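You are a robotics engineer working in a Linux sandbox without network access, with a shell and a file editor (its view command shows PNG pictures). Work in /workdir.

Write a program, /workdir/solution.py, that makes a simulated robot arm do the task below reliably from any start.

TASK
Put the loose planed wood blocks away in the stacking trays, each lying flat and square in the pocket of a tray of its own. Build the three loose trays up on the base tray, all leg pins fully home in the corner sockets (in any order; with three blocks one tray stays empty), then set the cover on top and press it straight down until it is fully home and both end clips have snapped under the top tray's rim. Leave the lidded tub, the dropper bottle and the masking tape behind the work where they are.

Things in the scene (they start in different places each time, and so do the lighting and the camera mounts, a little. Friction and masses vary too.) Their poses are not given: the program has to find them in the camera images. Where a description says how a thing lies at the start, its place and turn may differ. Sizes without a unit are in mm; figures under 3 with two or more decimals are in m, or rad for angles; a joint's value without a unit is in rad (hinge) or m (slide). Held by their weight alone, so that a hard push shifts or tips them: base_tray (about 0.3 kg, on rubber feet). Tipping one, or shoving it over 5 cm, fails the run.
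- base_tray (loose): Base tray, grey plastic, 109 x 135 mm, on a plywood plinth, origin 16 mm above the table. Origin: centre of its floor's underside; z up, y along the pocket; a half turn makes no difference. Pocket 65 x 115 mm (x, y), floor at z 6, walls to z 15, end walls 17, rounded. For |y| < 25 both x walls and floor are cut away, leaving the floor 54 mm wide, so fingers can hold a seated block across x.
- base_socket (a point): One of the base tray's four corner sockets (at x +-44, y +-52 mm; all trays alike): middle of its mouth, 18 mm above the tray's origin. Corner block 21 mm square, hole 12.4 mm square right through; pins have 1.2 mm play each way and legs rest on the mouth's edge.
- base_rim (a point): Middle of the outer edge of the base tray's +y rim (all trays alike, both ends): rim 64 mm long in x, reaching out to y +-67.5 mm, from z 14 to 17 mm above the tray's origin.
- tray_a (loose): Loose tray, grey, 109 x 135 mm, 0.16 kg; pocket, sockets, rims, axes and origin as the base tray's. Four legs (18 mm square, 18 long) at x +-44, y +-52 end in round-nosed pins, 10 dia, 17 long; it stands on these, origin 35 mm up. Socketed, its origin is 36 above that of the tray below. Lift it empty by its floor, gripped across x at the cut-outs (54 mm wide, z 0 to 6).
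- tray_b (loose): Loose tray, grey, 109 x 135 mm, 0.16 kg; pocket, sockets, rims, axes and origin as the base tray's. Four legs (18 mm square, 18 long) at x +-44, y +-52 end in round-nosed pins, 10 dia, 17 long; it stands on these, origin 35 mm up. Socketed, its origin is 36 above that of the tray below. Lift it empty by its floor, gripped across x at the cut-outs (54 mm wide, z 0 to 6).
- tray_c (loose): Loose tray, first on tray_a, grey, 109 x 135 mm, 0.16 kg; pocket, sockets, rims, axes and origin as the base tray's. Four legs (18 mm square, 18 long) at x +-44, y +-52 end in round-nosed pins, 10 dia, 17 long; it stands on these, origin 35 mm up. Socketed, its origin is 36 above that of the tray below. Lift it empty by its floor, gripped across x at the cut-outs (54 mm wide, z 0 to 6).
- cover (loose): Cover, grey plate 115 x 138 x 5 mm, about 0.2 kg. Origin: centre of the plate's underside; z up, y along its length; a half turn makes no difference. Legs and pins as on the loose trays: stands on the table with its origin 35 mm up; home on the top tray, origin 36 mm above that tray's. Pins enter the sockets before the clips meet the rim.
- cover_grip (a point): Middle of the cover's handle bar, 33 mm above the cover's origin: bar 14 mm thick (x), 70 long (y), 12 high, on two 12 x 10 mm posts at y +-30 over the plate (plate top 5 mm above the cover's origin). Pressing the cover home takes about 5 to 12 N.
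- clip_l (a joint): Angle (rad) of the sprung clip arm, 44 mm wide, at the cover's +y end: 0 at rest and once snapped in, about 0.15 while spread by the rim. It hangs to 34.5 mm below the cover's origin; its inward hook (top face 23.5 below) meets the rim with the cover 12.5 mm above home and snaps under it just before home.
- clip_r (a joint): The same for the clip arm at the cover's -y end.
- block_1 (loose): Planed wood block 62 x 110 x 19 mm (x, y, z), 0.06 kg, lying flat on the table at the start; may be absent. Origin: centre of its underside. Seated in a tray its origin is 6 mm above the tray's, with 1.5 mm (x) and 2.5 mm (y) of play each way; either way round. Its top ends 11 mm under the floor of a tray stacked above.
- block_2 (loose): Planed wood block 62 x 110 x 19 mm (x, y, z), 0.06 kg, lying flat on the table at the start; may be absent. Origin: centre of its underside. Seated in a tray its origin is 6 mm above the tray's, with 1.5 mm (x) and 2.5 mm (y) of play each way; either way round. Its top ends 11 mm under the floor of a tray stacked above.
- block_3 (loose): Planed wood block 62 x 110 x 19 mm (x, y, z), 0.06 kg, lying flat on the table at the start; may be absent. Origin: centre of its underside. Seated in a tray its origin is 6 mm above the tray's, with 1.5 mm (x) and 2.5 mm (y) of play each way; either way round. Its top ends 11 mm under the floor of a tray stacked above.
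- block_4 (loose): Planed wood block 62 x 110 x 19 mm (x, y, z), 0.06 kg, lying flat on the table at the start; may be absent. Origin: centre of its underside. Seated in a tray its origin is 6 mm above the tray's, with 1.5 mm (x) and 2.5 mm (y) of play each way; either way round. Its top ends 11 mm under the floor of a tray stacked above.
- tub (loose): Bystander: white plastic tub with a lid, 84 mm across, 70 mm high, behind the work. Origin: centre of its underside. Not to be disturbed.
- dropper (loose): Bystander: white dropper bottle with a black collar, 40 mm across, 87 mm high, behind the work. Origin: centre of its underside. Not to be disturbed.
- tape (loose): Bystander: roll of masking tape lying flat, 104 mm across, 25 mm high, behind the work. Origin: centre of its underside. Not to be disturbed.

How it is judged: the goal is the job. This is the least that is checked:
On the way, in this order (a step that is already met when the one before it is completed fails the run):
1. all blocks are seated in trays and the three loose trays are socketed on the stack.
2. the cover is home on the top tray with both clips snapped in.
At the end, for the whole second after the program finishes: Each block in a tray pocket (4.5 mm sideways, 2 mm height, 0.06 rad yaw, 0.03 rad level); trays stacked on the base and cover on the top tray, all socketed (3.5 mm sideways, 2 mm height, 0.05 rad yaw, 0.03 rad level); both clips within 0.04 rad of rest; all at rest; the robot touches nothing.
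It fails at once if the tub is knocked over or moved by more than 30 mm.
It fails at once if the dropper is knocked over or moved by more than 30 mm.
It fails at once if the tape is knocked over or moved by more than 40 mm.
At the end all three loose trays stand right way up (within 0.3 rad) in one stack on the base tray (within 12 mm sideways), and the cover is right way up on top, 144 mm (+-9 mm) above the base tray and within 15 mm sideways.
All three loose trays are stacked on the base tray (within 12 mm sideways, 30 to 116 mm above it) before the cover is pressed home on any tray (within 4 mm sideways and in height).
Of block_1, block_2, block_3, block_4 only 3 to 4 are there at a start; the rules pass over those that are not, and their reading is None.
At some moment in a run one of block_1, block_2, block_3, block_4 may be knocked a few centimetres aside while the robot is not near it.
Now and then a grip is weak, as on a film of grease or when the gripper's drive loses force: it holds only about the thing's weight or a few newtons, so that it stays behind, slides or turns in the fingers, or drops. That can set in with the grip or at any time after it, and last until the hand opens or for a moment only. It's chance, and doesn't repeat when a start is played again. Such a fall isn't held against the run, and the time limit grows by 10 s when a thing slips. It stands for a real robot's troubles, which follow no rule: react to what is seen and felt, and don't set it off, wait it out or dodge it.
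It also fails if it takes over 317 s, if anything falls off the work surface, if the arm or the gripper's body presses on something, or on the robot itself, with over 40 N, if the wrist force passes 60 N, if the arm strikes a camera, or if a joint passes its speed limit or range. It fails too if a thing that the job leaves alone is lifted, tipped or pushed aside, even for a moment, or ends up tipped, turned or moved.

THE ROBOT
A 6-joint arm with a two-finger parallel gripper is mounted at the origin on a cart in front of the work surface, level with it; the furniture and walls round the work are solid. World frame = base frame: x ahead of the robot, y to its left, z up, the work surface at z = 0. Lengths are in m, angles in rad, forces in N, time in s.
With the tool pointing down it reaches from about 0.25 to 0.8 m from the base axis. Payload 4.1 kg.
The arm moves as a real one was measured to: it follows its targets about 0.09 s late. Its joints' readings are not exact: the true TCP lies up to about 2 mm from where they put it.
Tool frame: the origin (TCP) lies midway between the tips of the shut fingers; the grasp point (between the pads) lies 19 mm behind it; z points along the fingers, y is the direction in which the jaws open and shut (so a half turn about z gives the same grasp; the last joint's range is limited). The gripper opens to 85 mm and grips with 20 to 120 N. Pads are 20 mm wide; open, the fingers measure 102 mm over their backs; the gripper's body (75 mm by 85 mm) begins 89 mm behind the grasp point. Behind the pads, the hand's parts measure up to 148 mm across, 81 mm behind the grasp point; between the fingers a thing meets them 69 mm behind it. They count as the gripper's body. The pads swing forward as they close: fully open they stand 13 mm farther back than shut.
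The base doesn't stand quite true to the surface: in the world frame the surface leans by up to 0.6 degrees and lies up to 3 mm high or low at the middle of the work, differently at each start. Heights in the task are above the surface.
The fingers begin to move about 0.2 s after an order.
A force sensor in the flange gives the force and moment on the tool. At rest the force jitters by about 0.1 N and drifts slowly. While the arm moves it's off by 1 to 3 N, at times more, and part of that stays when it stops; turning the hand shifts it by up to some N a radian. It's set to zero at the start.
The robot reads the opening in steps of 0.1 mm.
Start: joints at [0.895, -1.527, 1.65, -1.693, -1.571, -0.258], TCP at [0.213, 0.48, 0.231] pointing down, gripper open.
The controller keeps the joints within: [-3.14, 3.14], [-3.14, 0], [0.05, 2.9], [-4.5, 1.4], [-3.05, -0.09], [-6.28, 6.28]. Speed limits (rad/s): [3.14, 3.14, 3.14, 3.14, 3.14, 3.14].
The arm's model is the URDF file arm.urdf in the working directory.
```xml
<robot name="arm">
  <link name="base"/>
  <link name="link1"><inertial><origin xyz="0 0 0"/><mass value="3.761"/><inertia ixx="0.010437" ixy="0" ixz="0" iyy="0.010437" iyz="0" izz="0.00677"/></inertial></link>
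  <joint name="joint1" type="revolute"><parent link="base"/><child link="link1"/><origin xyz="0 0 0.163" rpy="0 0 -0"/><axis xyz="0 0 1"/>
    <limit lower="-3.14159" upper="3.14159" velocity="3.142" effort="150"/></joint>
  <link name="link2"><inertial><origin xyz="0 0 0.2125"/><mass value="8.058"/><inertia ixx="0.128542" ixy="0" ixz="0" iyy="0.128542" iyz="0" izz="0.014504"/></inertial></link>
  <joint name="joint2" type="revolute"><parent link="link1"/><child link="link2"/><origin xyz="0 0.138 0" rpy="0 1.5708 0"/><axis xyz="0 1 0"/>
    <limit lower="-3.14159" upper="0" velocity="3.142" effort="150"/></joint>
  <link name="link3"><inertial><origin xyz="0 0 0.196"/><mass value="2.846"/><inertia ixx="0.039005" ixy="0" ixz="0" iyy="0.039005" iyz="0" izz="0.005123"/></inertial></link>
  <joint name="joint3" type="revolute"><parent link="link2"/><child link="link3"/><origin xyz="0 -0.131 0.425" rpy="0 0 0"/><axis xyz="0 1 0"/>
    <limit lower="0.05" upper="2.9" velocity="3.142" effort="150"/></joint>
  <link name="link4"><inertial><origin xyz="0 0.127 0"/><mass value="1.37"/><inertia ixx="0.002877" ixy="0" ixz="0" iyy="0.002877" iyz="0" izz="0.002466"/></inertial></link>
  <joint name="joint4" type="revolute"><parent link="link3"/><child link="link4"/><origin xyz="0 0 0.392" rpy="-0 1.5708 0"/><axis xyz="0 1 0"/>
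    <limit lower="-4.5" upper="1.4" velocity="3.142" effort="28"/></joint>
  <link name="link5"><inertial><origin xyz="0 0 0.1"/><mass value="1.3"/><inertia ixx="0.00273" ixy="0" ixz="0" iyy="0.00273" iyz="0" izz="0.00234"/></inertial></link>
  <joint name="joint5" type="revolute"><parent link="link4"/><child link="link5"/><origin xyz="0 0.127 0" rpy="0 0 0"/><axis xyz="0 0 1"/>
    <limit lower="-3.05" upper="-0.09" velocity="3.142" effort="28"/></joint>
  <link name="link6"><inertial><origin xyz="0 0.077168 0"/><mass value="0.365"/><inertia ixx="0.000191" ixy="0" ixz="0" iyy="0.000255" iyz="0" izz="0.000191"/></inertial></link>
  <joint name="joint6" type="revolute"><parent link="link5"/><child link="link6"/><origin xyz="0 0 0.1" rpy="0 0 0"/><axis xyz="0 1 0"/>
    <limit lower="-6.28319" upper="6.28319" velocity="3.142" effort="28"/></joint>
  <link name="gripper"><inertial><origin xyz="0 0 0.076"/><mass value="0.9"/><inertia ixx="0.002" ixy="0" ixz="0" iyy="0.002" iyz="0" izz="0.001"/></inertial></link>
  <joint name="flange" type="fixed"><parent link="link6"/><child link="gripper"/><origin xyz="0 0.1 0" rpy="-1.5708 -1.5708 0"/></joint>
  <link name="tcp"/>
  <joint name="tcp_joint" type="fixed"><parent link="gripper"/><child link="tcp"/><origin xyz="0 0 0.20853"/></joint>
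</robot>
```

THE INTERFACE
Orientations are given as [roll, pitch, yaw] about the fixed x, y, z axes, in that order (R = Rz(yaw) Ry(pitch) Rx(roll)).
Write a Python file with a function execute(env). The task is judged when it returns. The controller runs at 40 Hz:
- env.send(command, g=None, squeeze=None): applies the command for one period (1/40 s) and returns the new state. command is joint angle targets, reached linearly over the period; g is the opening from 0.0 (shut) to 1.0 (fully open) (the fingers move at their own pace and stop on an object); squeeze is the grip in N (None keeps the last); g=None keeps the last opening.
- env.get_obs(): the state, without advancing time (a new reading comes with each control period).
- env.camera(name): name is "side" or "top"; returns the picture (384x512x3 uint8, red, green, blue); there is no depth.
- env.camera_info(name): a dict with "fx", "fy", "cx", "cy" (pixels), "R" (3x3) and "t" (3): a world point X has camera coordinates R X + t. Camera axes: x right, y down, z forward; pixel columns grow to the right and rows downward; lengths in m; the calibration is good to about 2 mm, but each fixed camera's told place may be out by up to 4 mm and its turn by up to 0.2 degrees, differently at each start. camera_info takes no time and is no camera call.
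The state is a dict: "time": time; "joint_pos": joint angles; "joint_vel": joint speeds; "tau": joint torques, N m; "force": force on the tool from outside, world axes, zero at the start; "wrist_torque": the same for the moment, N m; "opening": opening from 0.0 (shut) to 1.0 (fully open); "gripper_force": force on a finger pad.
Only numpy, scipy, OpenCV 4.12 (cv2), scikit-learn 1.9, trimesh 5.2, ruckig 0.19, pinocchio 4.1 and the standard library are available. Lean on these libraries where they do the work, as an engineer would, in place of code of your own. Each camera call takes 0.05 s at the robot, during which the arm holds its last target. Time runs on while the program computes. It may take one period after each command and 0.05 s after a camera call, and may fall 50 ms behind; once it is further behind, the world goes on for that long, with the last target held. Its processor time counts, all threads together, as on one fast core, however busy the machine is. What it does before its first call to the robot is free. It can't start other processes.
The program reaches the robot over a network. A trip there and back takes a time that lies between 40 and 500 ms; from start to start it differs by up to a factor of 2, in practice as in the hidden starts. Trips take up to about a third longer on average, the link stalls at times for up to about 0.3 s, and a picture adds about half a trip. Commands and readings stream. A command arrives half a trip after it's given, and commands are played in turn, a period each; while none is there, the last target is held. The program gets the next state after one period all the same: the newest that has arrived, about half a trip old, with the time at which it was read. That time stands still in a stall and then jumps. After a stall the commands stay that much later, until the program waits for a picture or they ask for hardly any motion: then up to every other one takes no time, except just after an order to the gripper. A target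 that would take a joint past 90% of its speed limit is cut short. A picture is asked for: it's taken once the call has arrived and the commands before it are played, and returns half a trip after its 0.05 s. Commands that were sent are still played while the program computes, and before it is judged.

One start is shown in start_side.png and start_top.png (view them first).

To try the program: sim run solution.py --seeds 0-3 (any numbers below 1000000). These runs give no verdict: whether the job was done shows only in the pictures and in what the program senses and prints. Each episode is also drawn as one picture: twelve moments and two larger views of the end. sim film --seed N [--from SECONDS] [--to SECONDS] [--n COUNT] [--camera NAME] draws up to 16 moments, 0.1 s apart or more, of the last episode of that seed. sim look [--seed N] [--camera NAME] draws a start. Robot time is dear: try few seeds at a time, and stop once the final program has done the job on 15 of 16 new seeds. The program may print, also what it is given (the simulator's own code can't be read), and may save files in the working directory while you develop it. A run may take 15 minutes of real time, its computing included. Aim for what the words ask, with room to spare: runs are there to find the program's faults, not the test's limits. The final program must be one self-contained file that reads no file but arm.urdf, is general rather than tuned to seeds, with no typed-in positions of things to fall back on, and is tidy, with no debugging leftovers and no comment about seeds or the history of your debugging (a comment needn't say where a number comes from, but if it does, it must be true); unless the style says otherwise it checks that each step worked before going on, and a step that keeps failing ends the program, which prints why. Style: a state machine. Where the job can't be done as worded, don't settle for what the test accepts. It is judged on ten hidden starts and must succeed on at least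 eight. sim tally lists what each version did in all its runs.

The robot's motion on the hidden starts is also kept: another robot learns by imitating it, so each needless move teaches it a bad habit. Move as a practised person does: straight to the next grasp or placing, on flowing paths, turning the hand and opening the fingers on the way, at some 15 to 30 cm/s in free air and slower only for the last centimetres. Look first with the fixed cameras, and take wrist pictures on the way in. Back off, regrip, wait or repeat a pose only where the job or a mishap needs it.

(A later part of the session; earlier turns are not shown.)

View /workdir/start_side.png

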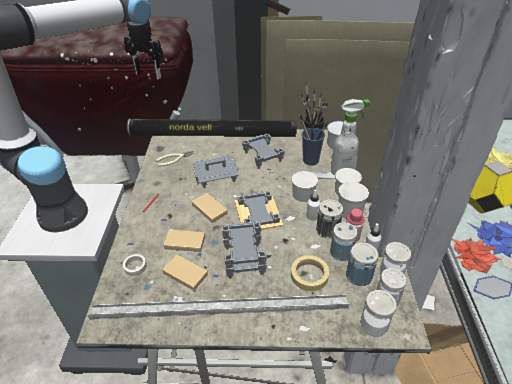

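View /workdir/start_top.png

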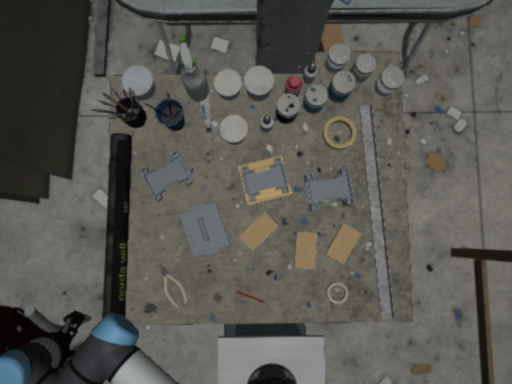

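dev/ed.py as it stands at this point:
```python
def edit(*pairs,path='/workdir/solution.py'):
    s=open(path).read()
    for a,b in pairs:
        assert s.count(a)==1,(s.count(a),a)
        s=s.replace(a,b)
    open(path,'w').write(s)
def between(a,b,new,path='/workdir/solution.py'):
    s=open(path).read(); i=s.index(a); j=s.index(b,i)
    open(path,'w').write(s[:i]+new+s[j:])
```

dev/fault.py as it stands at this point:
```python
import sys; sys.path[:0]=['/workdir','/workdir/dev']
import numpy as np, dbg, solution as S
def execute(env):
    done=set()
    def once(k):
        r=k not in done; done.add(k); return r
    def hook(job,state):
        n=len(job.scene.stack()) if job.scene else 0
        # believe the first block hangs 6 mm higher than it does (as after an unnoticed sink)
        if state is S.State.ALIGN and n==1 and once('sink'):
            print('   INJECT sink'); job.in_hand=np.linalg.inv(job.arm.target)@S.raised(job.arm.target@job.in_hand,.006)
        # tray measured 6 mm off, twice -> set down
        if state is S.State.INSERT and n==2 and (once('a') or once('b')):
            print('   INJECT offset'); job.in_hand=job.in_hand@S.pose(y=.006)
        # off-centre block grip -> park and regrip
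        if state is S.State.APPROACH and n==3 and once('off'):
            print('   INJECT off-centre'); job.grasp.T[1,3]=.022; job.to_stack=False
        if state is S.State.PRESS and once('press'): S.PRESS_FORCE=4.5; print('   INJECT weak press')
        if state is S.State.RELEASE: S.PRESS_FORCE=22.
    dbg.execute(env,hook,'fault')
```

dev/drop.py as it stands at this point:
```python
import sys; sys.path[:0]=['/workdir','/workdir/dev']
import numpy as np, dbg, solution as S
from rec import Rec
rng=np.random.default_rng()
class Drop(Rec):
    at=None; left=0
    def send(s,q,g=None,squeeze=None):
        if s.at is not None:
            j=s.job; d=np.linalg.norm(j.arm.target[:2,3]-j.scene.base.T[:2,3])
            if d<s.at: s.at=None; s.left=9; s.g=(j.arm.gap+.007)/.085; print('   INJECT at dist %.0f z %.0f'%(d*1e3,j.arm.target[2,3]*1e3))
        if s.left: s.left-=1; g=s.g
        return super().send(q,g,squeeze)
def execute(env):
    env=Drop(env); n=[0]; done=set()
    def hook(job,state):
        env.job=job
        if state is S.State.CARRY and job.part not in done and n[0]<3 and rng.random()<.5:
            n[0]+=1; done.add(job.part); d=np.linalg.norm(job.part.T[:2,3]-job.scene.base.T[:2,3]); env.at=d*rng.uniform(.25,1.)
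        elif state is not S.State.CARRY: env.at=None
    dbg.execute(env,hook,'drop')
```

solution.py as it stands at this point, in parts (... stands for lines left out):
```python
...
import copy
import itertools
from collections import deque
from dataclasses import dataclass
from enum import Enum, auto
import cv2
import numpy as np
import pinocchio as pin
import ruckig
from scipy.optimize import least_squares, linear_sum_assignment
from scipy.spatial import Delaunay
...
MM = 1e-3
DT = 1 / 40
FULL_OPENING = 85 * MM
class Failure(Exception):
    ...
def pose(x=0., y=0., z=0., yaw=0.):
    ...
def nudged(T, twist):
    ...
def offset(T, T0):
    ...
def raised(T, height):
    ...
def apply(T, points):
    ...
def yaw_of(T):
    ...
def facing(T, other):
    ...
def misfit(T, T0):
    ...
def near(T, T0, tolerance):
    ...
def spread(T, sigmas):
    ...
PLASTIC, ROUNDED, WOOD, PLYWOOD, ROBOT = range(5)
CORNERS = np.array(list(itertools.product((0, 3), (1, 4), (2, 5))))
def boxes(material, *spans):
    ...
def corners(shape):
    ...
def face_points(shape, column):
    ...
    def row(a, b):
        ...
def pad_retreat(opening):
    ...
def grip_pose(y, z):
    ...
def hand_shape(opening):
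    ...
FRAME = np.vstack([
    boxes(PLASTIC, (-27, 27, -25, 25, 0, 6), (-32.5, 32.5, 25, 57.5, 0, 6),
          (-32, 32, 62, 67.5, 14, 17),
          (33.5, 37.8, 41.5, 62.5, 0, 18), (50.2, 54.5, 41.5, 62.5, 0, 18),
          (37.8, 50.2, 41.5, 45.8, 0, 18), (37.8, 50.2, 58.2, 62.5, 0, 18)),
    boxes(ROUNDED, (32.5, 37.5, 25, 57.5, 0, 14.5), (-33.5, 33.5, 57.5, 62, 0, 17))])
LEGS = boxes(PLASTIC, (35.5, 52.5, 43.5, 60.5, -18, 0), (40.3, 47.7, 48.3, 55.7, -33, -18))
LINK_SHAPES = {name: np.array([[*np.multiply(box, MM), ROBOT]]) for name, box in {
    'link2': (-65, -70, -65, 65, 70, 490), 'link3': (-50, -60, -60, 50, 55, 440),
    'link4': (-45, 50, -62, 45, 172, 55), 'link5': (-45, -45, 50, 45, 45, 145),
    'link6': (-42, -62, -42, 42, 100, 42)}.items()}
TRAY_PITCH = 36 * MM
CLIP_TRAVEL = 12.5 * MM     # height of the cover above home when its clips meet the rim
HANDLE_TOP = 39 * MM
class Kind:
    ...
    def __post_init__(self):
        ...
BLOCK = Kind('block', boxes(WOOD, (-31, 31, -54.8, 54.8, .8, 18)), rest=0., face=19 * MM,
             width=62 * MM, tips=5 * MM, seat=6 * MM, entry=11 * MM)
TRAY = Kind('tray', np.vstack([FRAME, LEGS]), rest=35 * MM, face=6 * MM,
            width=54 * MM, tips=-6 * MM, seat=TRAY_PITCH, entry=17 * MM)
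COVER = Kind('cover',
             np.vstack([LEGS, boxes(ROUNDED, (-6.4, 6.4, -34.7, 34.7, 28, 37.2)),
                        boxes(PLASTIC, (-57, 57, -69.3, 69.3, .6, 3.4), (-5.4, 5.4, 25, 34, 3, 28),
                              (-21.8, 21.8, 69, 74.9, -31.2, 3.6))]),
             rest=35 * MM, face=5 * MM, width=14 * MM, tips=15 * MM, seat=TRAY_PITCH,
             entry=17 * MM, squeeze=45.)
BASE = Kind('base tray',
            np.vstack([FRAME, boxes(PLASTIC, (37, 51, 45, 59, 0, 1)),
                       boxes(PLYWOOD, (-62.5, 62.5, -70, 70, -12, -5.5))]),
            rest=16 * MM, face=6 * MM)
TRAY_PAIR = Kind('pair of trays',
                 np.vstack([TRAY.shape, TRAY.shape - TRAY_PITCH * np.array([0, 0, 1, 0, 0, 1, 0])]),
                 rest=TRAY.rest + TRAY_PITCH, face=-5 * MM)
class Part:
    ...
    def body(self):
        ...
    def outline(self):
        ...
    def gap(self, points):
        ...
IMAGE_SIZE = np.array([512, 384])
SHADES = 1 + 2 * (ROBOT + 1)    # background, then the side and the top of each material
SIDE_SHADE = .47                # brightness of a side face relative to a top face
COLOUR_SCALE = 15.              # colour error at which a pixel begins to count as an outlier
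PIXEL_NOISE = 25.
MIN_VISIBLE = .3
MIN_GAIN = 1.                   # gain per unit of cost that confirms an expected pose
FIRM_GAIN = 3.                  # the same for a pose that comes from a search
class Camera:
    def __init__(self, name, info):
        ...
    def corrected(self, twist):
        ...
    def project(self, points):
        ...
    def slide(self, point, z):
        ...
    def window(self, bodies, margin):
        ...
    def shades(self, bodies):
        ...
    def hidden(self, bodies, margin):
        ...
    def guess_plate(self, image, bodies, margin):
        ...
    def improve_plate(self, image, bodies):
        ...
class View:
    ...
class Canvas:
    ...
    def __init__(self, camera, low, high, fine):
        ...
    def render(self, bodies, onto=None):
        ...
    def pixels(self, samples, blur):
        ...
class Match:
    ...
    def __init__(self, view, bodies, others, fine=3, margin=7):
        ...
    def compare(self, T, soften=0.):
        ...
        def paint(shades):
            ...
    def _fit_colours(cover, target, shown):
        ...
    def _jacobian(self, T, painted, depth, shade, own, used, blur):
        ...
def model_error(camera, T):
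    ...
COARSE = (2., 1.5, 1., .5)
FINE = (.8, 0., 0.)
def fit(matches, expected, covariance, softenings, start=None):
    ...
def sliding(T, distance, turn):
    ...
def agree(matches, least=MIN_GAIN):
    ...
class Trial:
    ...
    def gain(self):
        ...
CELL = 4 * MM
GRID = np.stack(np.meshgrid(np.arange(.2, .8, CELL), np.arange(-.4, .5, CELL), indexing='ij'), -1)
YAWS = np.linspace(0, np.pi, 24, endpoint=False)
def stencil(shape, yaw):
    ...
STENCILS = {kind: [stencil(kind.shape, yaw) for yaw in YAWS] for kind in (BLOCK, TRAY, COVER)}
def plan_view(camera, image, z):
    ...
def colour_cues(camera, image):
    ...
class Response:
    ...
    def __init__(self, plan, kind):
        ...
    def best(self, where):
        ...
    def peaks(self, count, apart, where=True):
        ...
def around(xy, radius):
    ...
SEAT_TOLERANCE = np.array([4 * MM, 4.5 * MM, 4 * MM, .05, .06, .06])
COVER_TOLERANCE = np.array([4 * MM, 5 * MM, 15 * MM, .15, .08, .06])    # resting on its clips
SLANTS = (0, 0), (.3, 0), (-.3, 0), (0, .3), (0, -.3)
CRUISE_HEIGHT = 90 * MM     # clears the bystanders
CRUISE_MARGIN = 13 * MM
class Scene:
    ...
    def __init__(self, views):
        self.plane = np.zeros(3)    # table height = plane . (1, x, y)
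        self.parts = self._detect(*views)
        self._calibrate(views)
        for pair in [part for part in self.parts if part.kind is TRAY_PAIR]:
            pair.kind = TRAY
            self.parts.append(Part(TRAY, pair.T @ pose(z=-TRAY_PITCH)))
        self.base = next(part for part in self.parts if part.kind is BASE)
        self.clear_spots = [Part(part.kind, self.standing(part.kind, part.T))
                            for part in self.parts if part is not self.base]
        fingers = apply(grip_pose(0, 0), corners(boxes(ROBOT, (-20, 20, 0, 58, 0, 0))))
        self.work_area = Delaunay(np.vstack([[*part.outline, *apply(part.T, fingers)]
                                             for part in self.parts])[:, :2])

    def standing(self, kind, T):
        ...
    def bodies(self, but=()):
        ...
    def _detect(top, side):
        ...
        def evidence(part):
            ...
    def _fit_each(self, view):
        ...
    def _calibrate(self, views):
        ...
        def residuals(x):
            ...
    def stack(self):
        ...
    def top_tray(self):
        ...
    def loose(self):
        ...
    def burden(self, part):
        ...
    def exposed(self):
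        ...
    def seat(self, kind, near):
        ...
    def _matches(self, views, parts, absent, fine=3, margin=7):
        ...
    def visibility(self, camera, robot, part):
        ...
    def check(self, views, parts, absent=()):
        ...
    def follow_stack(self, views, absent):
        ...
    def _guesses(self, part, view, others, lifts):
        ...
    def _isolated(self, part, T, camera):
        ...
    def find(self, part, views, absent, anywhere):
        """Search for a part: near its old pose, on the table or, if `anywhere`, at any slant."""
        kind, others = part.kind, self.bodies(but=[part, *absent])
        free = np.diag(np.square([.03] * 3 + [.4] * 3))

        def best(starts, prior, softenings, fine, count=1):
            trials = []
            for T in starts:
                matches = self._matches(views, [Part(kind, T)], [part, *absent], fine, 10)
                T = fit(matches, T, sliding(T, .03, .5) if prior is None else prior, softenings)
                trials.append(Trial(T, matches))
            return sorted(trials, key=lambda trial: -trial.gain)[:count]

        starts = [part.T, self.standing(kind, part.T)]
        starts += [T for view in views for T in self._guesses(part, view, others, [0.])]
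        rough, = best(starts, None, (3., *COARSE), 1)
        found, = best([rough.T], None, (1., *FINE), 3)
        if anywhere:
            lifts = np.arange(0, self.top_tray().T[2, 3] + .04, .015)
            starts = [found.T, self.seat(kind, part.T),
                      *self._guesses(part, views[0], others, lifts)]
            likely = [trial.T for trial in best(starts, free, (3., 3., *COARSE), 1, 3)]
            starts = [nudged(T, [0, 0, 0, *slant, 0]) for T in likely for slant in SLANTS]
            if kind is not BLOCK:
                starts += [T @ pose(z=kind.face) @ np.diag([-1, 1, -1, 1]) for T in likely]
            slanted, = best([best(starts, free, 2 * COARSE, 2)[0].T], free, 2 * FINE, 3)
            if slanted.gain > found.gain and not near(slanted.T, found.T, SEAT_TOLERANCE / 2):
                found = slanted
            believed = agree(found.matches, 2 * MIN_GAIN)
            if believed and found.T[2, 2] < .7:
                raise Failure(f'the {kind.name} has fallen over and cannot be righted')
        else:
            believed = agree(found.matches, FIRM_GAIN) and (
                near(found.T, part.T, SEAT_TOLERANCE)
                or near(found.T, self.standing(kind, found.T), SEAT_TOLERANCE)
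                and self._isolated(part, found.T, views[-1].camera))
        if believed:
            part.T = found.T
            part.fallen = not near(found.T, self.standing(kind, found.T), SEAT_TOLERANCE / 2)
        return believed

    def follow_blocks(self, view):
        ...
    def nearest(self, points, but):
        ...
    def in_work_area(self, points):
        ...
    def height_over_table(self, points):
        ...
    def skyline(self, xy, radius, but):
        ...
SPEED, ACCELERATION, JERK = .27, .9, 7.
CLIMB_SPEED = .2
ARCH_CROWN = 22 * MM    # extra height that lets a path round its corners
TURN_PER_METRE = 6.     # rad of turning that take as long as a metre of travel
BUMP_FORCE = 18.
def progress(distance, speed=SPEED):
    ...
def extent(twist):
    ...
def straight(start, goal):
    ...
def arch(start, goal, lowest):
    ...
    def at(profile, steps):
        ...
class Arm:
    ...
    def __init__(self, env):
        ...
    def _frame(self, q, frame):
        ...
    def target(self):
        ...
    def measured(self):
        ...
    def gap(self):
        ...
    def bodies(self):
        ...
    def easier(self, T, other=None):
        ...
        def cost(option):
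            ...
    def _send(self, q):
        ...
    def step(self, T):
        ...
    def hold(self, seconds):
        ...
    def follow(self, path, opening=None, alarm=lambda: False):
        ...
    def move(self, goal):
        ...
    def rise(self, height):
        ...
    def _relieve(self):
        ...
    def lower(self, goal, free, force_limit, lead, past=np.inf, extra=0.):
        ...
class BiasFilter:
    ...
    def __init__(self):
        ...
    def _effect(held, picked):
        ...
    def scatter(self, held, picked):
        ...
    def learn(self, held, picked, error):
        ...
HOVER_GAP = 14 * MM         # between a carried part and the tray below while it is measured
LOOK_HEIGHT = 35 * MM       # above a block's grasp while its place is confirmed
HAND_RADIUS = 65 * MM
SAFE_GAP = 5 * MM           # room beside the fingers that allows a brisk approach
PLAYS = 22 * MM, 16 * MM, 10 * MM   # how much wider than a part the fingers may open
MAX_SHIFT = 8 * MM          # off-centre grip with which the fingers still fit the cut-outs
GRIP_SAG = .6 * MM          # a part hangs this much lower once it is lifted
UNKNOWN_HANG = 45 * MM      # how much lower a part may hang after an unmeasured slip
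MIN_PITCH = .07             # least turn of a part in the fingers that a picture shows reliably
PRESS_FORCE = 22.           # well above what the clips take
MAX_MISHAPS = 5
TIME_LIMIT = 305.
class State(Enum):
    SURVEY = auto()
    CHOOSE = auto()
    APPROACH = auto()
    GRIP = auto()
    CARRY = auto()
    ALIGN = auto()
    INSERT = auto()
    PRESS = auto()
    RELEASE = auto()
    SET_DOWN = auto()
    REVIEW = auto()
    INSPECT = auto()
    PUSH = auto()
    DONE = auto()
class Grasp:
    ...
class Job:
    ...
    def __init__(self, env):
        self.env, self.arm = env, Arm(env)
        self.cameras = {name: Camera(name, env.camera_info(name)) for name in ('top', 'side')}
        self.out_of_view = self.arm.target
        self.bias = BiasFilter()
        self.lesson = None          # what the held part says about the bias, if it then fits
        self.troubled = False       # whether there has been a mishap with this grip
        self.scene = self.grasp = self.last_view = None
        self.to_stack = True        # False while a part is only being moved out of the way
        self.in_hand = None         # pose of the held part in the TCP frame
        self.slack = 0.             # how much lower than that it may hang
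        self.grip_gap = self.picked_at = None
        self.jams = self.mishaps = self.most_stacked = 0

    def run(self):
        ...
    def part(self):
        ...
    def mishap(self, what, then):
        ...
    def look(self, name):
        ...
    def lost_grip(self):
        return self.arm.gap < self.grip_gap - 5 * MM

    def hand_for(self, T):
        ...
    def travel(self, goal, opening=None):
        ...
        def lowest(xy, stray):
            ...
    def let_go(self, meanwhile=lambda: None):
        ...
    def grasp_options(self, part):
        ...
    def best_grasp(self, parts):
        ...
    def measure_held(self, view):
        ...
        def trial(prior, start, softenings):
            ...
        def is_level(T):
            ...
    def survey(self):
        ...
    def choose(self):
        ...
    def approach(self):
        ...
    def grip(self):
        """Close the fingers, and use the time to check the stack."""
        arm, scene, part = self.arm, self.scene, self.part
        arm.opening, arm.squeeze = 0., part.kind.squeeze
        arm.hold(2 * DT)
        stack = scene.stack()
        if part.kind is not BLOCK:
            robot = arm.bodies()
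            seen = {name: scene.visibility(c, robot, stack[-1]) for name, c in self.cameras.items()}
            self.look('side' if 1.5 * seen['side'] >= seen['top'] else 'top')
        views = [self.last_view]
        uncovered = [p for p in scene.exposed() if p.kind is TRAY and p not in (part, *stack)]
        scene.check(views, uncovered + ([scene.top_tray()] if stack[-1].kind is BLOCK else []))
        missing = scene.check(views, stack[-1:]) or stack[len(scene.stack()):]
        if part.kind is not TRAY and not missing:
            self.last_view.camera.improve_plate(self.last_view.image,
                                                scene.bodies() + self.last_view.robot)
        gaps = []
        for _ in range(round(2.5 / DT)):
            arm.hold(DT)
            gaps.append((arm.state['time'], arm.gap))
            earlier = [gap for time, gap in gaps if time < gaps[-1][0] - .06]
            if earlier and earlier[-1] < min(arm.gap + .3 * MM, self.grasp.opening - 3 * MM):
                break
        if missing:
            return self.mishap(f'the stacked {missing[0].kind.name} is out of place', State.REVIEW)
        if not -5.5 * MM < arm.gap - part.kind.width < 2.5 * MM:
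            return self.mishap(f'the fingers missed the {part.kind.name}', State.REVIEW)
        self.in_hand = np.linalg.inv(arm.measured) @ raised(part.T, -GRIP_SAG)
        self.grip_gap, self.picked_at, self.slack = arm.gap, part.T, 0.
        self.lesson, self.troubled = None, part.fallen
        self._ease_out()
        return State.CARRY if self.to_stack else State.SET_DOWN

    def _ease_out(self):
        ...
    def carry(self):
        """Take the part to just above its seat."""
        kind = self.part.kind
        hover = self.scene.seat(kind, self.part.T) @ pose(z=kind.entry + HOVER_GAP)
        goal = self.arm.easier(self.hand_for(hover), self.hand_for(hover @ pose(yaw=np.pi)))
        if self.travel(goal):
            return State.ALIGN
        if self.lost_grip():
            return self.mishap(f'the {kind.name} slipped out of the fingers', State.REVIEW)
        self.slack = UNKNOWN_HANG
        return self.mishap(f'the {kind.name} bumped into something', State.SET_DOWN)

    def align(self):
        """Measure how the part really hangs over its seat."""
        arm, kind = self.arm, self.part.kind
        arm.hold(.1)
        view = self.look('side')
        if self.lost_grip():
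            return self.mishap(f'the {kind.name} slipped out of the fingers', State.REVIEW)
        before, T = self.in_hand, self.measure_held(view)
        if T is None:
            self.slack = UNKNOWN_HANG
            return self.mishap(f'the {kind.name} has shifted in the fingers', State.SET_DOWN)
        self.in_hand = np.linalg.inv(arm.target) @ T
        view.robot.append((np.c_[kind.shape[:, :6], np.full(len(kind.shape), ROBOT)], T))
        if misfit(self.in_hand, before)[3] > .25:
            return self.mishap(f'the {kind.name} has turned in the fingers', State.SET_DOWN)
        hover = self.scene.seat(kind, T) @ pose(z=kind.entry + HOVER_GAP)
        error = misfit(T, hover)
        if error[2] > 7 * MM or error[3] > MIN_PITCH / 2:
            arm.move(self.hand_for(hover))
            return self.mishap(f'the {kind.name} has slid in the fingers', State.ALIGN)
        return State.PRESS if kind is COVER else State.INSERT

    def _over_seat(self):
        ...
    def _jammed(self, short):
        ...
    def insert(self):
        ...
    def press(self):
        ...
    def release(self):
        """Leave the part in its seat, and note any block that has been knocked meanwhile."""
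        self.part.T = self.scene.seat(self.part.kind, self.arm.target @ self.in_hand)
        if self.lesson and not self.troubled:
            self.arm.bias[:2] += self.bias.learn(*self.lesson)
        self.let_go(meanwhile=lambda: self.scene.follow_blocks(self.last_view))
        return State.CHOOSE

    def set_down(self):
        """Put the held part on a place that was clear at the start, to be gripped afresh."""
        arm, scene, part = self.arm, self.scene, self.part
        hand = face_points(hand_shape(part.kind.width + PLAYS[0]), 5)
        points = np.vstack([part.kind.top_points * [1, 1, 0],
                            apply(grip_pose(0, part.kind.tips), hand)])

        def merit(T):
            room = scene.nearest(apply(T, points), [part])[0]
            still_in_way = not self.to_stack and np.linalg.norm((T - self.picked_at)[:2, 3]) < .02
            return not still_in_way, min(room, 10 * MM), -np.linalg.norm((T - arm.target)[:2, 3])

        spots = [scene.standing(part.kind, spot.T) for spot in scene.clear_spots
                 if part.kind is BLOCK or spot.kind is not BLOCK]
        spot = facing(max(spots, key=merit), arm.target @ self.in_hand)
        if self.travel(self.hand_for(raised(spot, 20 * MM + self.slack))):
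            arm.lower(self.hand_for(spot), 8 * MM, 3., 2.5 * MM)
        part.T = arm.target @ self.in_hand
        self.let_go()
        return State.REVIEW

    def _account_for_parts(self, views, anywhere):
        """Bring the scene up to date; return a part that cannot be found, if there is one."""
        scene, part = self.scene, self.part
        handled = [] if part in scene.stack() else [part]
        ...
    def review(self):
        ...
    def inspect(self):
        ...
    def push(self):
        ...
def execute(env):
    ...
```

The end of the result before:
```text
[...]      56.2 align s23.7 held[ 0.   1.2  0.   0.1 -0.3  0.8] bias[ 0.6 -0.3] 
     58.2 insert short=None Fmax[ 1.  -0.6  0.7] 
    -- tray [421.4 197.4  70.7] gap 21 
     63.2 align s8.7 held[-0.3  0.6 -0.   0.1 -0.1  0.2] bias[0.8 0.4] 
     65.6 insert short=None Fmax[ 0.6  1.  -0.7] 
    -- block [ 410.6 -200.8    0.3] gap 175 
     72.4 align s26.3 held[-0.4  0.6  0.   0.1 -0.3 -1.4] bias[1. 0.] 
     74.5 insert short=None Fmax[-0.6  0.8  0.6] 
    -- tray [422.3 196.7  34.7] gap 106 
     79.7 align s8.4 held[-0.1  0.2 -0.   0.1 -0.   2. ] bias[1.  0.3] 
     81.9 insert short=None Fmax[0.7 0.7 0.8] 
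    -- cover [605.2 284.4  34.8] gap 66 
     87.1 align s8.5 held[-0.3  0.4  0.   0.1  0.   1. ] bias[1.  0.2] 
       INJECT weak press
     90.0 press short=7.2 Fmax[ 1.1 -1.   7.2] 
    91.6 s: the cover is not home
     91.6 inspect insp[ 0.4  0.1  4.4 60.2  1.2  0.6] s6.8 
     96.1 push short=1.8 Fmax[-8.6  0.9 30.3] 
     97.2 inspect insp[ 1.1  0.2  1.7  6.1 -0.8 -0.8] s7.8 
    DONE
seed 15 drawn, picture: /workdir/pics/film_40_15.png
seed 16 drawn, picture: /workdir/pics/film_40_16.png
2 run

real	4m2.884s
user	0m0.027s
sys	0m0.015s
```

```bash
cd /workdir; python - <<'E'
import sys; sys.path.insert(0,'dev')
from ed import *
between("    def set_down","        part.T = arm.target @ self.in_hand",'''    def set_down(self):
        """Put the held part where a part stood at the start, or back, to be gripped afresh."""
        arm, scene, part = self.arm, self.scene, self.part
        hand = face_points(hand_shape(part.kind.width + PLAYS[0]), 5)
        points = np.vstack([face_points(part.kind.shape, 2),
                            apply(grip_pose(0, part.kind.tips), hand)])

        def room(T):
            return min(scene.nearest(apply(T, points), [part])[0], 10 * MM)

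        spots = [scene.standing(part.kind, T) for T in scene.start_places] + [self.picked_at]
        if not self.to_stack:
            spots = [T for T in spots if np.linalg.norm((T - self.picked_at)[:2, 3]) > .02]
        spot = max(spots, key=lambda T: (room(T), -np.linalg.norm((T - arm.target)[:2, 3])))
        if room(spot) < -4 * MM:
            raise Failure(f'there is nowhere to put the {part.kind.name} down')
        spot = facing(spot, arm.target @ self.in_hand)
        if self.travel(self.hand_for(raised(spot, 25 * MM + self.slack))):
            arm.lower(self.hand_for(spot), 7 * MM, 3., 2.5 * MM)
''')
edit(("""        self.clear_spots = [Part(part.kind, self.standing(part.kind, part.T))
                            for part in self.parts if part is not self.base]
""","""        self.start_places = [part.T for part in self.parts if part is not self.base]
"""))
E
time sim run dev/fault.py --seeds 15 | head -40;  sim run dev/drop.py --seeds 17-19 | grep -v "insert short=None" | cut -c1-220
```

```text
seed 15: ran (97.05 s, 4.58 s of it while the program computed)
  peaks (forces smoothed over 0.04 s; joint_speed as a share of its limit): {'wrist_N': 20.07, 'joint_speed': 0.67}
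  printed:
      0.7 survey ts8.0 ts14.8 ts20.1 ts14.5 ts9.7 ts7.6 ts5.8 
    -- block [455.6 126.3  -0.1] gap 65 
       INJECT sink
      8.0 align s20.0 s25.6 held[-0.7  0.1 -6.8 -0.   0.2 -0.4] bias[0. 0.] 
    file /workdir/data/fault_199194.pkl
     10.8 insert short=None Fmax[0.6 0.5 0.9] 
    -- tray [663.7 264.5  72. ] gap 21 
     15.8 align s11.7 held[ 0.8  0.7 -0.  -0.  -0.5 -0. ] bias[0. 0.] 
       INJECT offset
    18.1 s: the tray caught on the tray below
     18.1 insert short=15.6 Fmax[-3.2  4.3 21.6] 
     18.6 align s11.8 held[ 0.2 -5.7  0.   0.  -0.4 -0.9] bias[0. 0.] 
       INJECT offset
    20.8 s: the tray caught on the tray below
     20.8 insert short=15.8 Fmax[ 3.2  5.4 23.1] 
     27.0 set_down short=None Fmax[2.2 0.8 1.1] 
     29.0 review ts8.1 s8.4 [find tray flat True [453.8 120.   34.8  -1.4  -6.2]] ts8.1 ts13.2 ts15.4 ts12.1 ts9.5 t12.0 ts8.7 
    -- tray [453.8 120.   34.8] gap 68 
     30.4 approach  
     31.1 grip s8.0 s4.1 s12.4 51.5
     33.1 align s11.9 held[-1.3  0.8  0.   0.  -0.2 -1. ] bias[0. 0.] 
     35.7 insert short=None Fmax[-0.6 -1.2  0.8] 
     36.0 release s11.7 s7.4 seatF 0.5 
    -- block [466.2 -67.9  -1.3] gap 44 
       INJECT off-centre
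     46.1 set_down short=4.8 Fmax[ 1.1 -2.2  7.1] 
     47.9 review ts8.3 ts12.9 [find block flat True [456.8 126.9  -0.1  -1.4  -6.2]] ts8.2 ts9.3 ts15.3 ts9.6 t12.9 ts8.6 
    -- block [456.8 126.9  -0.1] gap 63 
     52.9 align s22.4 held[ 0.4  0.6  0.  -0.1  0.2  1.2] bias[ 1.2 -0.4] 
     55.0 insert short=None Fmax[-0.5 -0.7  0.9] 
    -- tray [663.8 265.   36. ] gap 40 
     60.2 align s11.5 held[ 0.1 -0.2  0.   0.1 -0.4 -1.5] bias[ 1.  -0.4] 
     62.6 insert short=None Fmax[-0.7  0.7 -1.1] 
    -- block [ 407.4 -225.2   -2.4] gap 105 
     69.7 align s17.8 held[-0.7  1.2  0.  -0.1  0.6 -2.7] bias[ 1.  -0.6] 
     71.8 insert short=None Fmax[0.8 0.6 0.6] 
    -- tray [452.4 293.6  35.9] gap 149 
seed 17: ran (140.19 s, 11.95 s of it while the program computed)
  peaks (forces smoothed over 0.04 s; joint_speed as a share of its limit): {'wrist_N': 32.88, 'joint_speed': 0.56}
  printed:
      0.6 survey ts6.1 ts15.8 ts18.7 ts29.7 ts17.2 ts6.6 ts7.4 ts4.3 
    -- block [478.  130.   -0.4] gap 40 
      7.8 align s26.6 held[ 2.7 -1.2 -0.   0.1 -0.2 -0.4] bias[0. 0.] 
    file /workdir/data/drop_201534.pkl
    -- tray [ 637.7 -189.8   68.6] gap 21 
    13.2 s: the tray slipped out of the fingers
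     14.7 review ts4.4 s5.4 [find tray flat True [ 637.5 -189.8   68.6   -1.6   -7.1]] ts4.7 ts8.5 ts10.3 ts11.7 s8.6 t2.2 ts6.0 
    -- tray [ 637.5 -189.8   68.6] gap 21 
     20.4 approach short=None Fmax[-0.7  1.3  2. ] 
     21.1 grip t2.5 t4.3 t23.9 51.7
     22.9 align s16.4 held[ 0.4  0.5 -0.  -0.   0.1 -0.5] bias[-2.5  0.3] 
     25.4 release s7.7 s6.9 s8.4 seatF 0.6 
    -- block [460.6 -46.9  -1.7] gap 14 
       INJECT at dist 79 z 112
    31.7 s: the block has slid in the fingers
     31.7 align s2.3 s3.1 held[ 13.3   2.7 -29.4   0.   -0.2 -11.1] bias[-2.5  0.3] 
    32.1 s: the block has shifted in the fingers
     32.1 align s2.4 s2.8 
     45.8 set_down short=None Fmax[ 0.9 -1.  -0.8] 
     50.8 review ts1.1 s1.2 [find block flat False ] ts6.3 ts20.5 [find block any True [500.   24.6  -1.1  -1.6  -7.1]] ts6.3 ts11.5 ts15.8 ts17.1 ts6.7 ts7.3 ts5.9 
    -- block [500.   24.6  -1.1] gap 8 
     56.5 approach s10.0 s9.9 s10.7 
     57.3 grip s8.8 s13.5 59.9
    58.2 s: the block slipped out of the fingers
     59.8 review ts6.7 s10.3 [find block flat True [501.3  23.4  -1.1  -1.6  -7.1]] ts6.8 ts12.1 ts13.0 ts12.9 ts7.2 t2.4 ts6.5 
    -- block [501.3  23.4  -1.1] gap 7 
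     62.3 approach s10.0 s9.6 s10.7 
     63.0 grip s8.8 s13.5 59.7
     64.8 align s27.3 held[-0.3 -0.8 -0.  -0.  -0.1  0.2] bias[-2.5  0.3] 
     67.0 release s7.7 s8.4 seatF 0.5 
    -- tray [ 638.2 -189.8   32.6] gap 68 
     71.4 align s12.2 held[ 0.4  0.3 -0.  -0.1 -0.1 -0.9] bias[-2.4  0.8] 
    -- block [ 460.9 -142.5   -2.4] gap 21 
     79.4 align s35.0 held[-0.2  0.5  0.  -0.  -0.1  0.5] bias[-2.2  0.9] 
    -- tray [470.6 284.1  35.7] gap 84 
     86.9 align s12.1 held[-0.  -1.4  0.  -0.1 -0.1  0.4] bias[-2.2  0.5] 
    -- block [ 422.9 -242.5   -3.2] gap 148 
     95.7 align s35.6 held[-0.1 -1.3  0.  -0.  -0.3 -1.2] bias[-2.5 -0.2] 
    -- cover [633.3 274.6  35.9] gap 137 
       INJECT at dist 224 z 158
    102.8 s: the cover has shifted in the fingers
    102.8 align s-0.3 s-0.3 
    118.8 set_down short=None Fmax[-1.1 -0.6  1.2] 
    123.8 review ts5.8 ts6.1 [find cover flat False ] ts6.1 ts5.0 [find cover any True [592.1 181.9  35.1  -1.6  -7.1]] ts8.0 ts18.1 <bl [ 0.2 -1.4 -0.7]> 
    -- cover [592.1 181.9  35.1] gap 42 
    129.7 approach  
    130.7 grip s4.3 s19.5 11.3
    133.0 align s19.3 held[ 0.  -1.5 -0.  -0.1 -0.2  2. ] bias[-2.7 -0.7] 
    137.1 press short=-0.6 Fmax[-9.7  1.3 34.1] 
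    137.5 release seatF 6.4 
    138.5 inspect insp[-0.8 -0.1  0.2 -3.2 -1.  -5.6] s15.9 
    DONE
seed 18: ran (162.67 s, 11.08 s of it while the program computed)
  peaks (forces smoothed over 0.04 s; joint_speed as a share of its limit): {'wrist_N': 35.86, 'joint_speed': 0.47}
  printed:
      0.6 survey ts7.6 ts13.5 ts17.5 ts23.3 ts16.6 ts6.8 ts7.2 ts3.8 
    -- block [478.3 128.6   0.5] gap 38 
      7.9 align s25.7 held[ 0.1 -0.8 -0.  -0.2  0.5  2.7] bias[0. 0.] 
    file /workdir/data/drop_201557.pkl
    -- tray [ 644.6 -130.2   71.1] gap 21 
       INJECT at dist 141 z 133
    14.9 s: the tray has shifted in the fingers
     14.9 align s-0.2 s0.1 
     30.3 set_down short=None Fmax[ 0.9 -1.2 -1.4] 
     35.6 review ts1.3 ts0.7 [find tray flat False ] ts1.2 ts7.0 [find tray any True [ 619.6  -44.3   59.6 -258.9  333.1]] ts6.6 ts22.0 ts13.6 ts17.5 ts16.6 ts6.8 ts7.1 <bl [1.1 2.1 1.5]> 
    -- tray [619.6 -44.3  59.6] gap 3 
     46.0 approach short=None Fmax[-0.9  0.8  1.2] 
     46.8 grip  51.4
     48.6 align s14.3 held[-1.3  0.3 -0.  -0.  -0.1 -1.3] bias[-0.1  0.1] 
     51.2 release s7.7 s9.0 s10.5 seatF 13.4 
    -- block [422.5 -12.6  -0.4] gap 26 
       INJECT at dist 89 z 112
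    57.1 s: the block has slid in the fingers
     57.1 align s2.1 s3.9 held[ 17.1   4.4 -26.5   0.1   0.5 -16.9] bias[-0.1  0.1] 
    57.6 s: the block has shifted in the fingers
     57.6 align s2.3 s2.9 
     74.0 set_down short=None Fmax[ 0.9 -1.  -2.6] 
     79.0 review ts1.3 [find block flat False ] ts1.2 ts30.7 [find block any True [587.9  26.   69.6  30.   14.2]] ts6.1 ts7.5 ts13.7 ts17.4 ts6.2 ts7.2 ts5.2 
    -- block [587.9  26.   69.6] gap 10 
     89.3 approach s8.0 s9.6 s22.7 short=None Fmax[ 0.9 -0.5  0.5] 
     90.0 grip s9.3 s8.0 s9.2 59.7
     91.2 align s32.3 held[ 0.1 -0.6 -0.  -0.   0.1  1.1] bias[-0.1  0.1] 
     93.6 release s7.6 s8.9 seatF 2.6 
    -- tray [ 645.7 -129.    35.2] gap 28 
     98.6 align s17.0 held[ 0.5 -3.5 -0.  -0.   0.   0.1] bias[-0.1  0.1] 
    -- block [ 499.6 -134.9   -0.6] gap 65 
    106.6 align s28.9 held[ 0.3  0.8 -0.   0.1 -0.9  0.6] bias[0.3 3. ] 
    -- tray [446.  288.   36.1] gap 56 
       INJECT at dist 279 z 104
    114.5 s: the tray has shifted in the fingers
    114.5 align s-0.4 s-0.0 
    130.5 set_down short=None Fmax[-1.5  0.7 -1.7] 
    132.3 review ts9.5 t5.7 [find tray flat True [491.7 209.1  36.   -4.9  -4.7]] ts9.6 t28.9 s11.4 t4.1 <bl [ 0.3 -1.6  0.1]> 
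    -- tray [491.7 209.1  36. ] gap 8 
    135.4 approach  
    136.1 grip s5.5 s19.7 <bl [-0.6  1.  -2.7]> 51.5
    138.3 align s16.8 held[ 0.7 -0.9 -0.   0.  -0.1  0.6] bias[0.5 3.1] 
    140.9 release s10.1 seatF 6.5 
    -- block [ 441.7 -246.5   -1.4] gap 174 
    147.2 align s33.9 held[ 0.4 -1.5 -0.  -0.1  0.3 -0.8] bias[0.7 3.1] 
    -- cover [609.6 239.2  36.7] gap 81 
    154.4 align s15.9 held[-0.2 -1.  -0.  -0.2  0.2 -2.6] bias[0.6 3.9] 
    159.5 press short=0.0 Fmax[-12.1  -0.8  36.5] 
    161.0 inspect insp[ -0.3  -0.1   1.  -14.8   1.5   4.3] s15.1 
    DONE
seed 19: ran (15.59 s, 2.91 s of it while the program computed)
  peaks (forces smoothed over 0.04 s; joint_speed as a share of its limit): {'wrist_N': 10.02, 'joint_speed': 0.47}
  printed:
      0.5 survey ts6.6 ts14.7 ts27.3 ts14.5 ts15.4 ts8.2 ts8.3 ts3.8 
    -- block [508.5 130.4  -0.6] gap 21 
       INJECT at dist 49 z 104
    8.5 s: the block has slid in the fingers
      8.5 align s3.8 s10.4 held[ -1.2   2.7 -15.7 112.3   0.8   5. ] bias[0. 0.] 
    file /workdir/data/drop_201567.pkl
    9.5 s: the block has slid in the fingers
      9.5 align s3.6 s11.1 held[ -0.7   4.8 -14.  134.4  -0.2   5. ] bias[0. 0.] 
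    10.7 s: the block has slid in the fingers
     10.7 align s3.9 s10.9 held[ -0.6   6.5 -12.2 131.7  -0.2   4.4] bias[0. 0.] 
    11.8 s: the block has slid in the fingers
     11.8 align s3.8 s11.7 held[ -0.4   9.   -9.3 149.8  -0.2   4. ] bias[0. 0.] 
    13.0 s: the block has slid in the fingers
     13.0 align s4.8 s11.1 held[ -0.3  10.4  -8.1 151.   -0.3   4.9] bias[0. 0.] 
    14.1 s: the block has slid in the fingers
    FAIL this step keeps failing, last because the block has slid in the fingers ['s11.8', 's10.9', 'held[ -0.3  13.   -6.7 168.8   0.2   4.1] bias[0. 0.]']
seed 17 drawn, picture: /workdir/pics/film_44_17.png
seed 18 drawn, picture: /workdir/pics/film_44_18.png
seed 19 drawn, picture: /workdir/pics/film_44_19.png
3 run

real	3m42.764s
user	0m0.039s
sys	0m0.006s
```

```bash
cd /workdir; python - <<'E'
import sys; sys.path.insert(0,'dev')
from ed import *
edit(("return self.arm.gap < self.grip_gap - 5 * MM","return abs(self.arm.gap - self.grip_gap) > 5 * MM"),
("""        if self.lost_grip():
            return self.mishap(f'the {kind.name} slipped out of the fingers', State.REVIEW)
        before, T = self.in_hand, self.measure_held(view)
        if T is None:
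""","""        T = None if self.lost_grip() else self.measure_held(view)
        in_place = T is not None and misfit(T, arm.target @ self.as_gripped)[:3].max() < 8 * MM
        if self.lost_grip() or not in_place and arm.state['gripper_force'] < .1:
            return self.mishap(f'the {kind.name} slipped out of the fingers', State.REVIEW)
        if T is None:
"""),
("misfit(self.in_hand, before)[3] > .25","misfit(self.in_hand, self.as_gripped)[3] > .25"),
("        self.lesson, self.troubled = None, part.fallen\n","        self.as_gripped, self.lesson, self.troubled = self.in_hand, None, part.fallen\n"),
("self.grip_gap = self.picked_at = None","self.as_gripped = self.grip_gap = self.picked_at = None"),
("""            part.T = found.T
            part.fallen = not near(found.T, self.standing(kind, found.T), SEAT_TOLERANCE / 2)
""","""            if not near(found.T, part.T, SEAT_TOLERANCE):
                part.fallen = not near(found.T, self.standing(kind, found.T), SEAT_TOLERANCE / 2)
            part.T = found.T
"""),
("""        part.T = arm.target @ self.in_hand
        self.let_go()
""","""        part.T, part.fallen = arm.target @ self.in_hand, False
        self.let_go()
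"""))
edit(("if s.left: s.left-=1; g=s.g","if s.left: s.left-=1; g=s.g if s.left else 0."),path='dev/drop.py')
E
sim run dev/drop.py --seeds 19-21 | grep -v "insert short=None" | cut -c1-220
```

```text
seed 19: ran (17.28 s, 4.8 s of it while the program computed)
  peaks (forces smoothed over 0.04 s; joint_speed as a share of its limit): {'wrist_N': 9.99, 'joint_speed': 0.47}
  printed:
      0.5 survey ts6.6 ts14.7 ts27.3 ts14.5 ts15.4 ts8.2 ts8.3 ts3.8 
    -- block [508.5 130.4  -0.6] gap 21 
       INJECT at dist 150 z 78
    7.1 s: the block bumped into something
      7.7 set_down  
     12.9 review s5.8 s0.8 [find block flat False ] ts4.7 ts3.4 [find block any True [399.1   1.8  -1.4 -36.  -48.5]] ts4.7 ts5.0 ts14.7 ts14.4 ts-0.2 ts8.3 ts8.3 ts3.8 ts4.5 [find block any True [ 574.7   95.3   18.2 -5
    file /workdir/data/drop_207226.pkl
    FAIL the block lies so that it cannot be gripped []
seed 20: ran (13.39 s, 8.3 s of it while the program computed)
  peaks (forces smoothed over 0.04 s; joint_speed as a share of its limit): {'wrist_N': 0.03, 'joint_speed': 0.0}
  printed:
    0.5 s: the cameras disagree on where the parts are
      0.5 survey ts5.7 ts7.0 ts4.8 ts5.0 ts6.7 ts7.3 ts7.0 ts0.9 
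    2.5 s: the cameras disagree on where the parts are
      2.5 survey ts5.7 ts4.8 ts7.1 ts4.9 ts6.7 ts7.3 ts7.1 ts0.9 
    4.5 s: the cameras disagree on where the parts are
      4.5 survey ts5.6 ts4.9 ts7.1 ts4.9 ts6.8 ts7.3 ts7.0 ts0.9 
    6.7 s: the cameras disagree on where the parts are
      6.7 survey ts5.6 ts4.8 ts4.8 ts7.0 ts6.7 ts7.3 ts7.1 ts0.9 
    8.7 s: the cameras disagree on where the parts are
      8.7 survey ts5.6 ts4.9 ts4.9 ts7.1 ts6.8 ts7.2 ts7.1 ts0.9 
    10.7 s: the cameras disagree on where the parts are
    FAIL this step keeps failing, last because the cameras disagree on where the parts are ['ts5.6', 'ts4.8', 'ts4.9', 'ts7.0', 'ts6.8', 'ts7.3', 'ts7.0', 'ts0.9']
    file /workdir/data/drop_207229.pkl
seed 21: ran (88.59 s, 8.07 s of it while the program computed)
  peaks (forces smoothed over 0.04 s; joint_speed as a share of its limit): {'wrist_N': 42.24, 'joint_speed': 0.43}
  printed:
      0.5 survey ts8.1 ts14.7 ts11.6 ts12.8 ts5.9 ts8.4 ts2.7 
    -- block [463.1  58.5  -0.2] gap 10 
       INJECT at dist 56 z 106
    7.2 s: the block bumped into something
      7.7 set_down  
     13.2 review s1.1 s4.2 [find block flat False ] ts2.5 ts14.7 [find block any True [637.9   4.6  19.9   4.6  -1.4]] ts9.6 ts14.8 ts11.6 ts5.9 ts8.6 ts2.7 <bl [1.2 0.9 7.9]> 
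    file /workdir/data/drop_207210.pkl
    -- tray [ 563.4 -177.5   70.2] gap 21 
     20.6 align s11.4 held[-0.6 -2.5  0.  -0.  -0.1 -2.8] bias[0. 0.] 
    -- block [401.9 164.9   0.2] gap 5 
       INJECT at dist 210 z 112
    28.2 s: the block slipped out of the fingers
     29.7 review s6.9 s6.7 [find block flat True [526.8  77.5  -0.8   9.9   1.6]] s7.4 s11.3 s7.1 ts6.8 ts8.8 ts4.3 
    -- block [526.8  77.5  -0.8] gap 10 
     32.0 approach s8.0 s7.6 
     32.7 grip s7.3 s3.9 s11.6 59.9
     34.5 align s21.4 held[ 1.1  0.5  0.   0.1 -0.2  0.9] bias[1.  3.1] 
     36.6 release s6.1 seatF 0.9 
    -- tray [ 563.3 -176.8   34.2] gap 58 
       INJECT at dist 102 z 136
    40.5 s: the tray bumped into something
     41.0 set_down  
     46.5 review s1.1 s0.7 [find tray flat False ] ts1.0 ts10.6 [find tray any True [618.5 -31.5  75.9   9.2  -1.6]] ts4.8 t10.4 ts11.7 ts6.1 ts8.4 
    -- tray [618.5 -31.5  75.9] gap 5 
     57.2 approach short=None Fmax[ 0.9 -2.3 -1. ] 
     57.9 grip t9.8 52.2
     59.3 align s8.2 held[-2.4 -0.7  0.  -0.  -0.8 13.5] bias[1.6 3.5] 
     61.6 release s6.3 seatF 5.8 
    -- block [ 390.6 -162.5    0.9] gap 122 
     67.4 align s21.0 held[-0.4 -0.8  0.  -0.   0.2 -1. ] bias[1.6 3.5] 
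    -- tray [587.9 214.1  33.3] gap 26 
     74.0 align s10.7 held[-0.7  1.  -0.   0.   0.1 -0.1] bias[1.8 3.5] 
    -- cover [442.2 301.1  34.6] gap 157 
     81.8 align s8.0 held[-0.4  0.  -0.   0.1  0.2 -0.5] bias[2.1 3.5] 
     85.7 press short=0.6 Fmax[-10.3   1.6  33.7] 
     87.0 inspect insp[ 0.8  0.2  1.8 16.2  1.6 -2.7] s9.0 
    DONE
seed 19 drawn, picture: /workdir/pics/film_47_19.png
seed 21 drawn, picture: /workdir/pics/film_47_21.png
3 run
```

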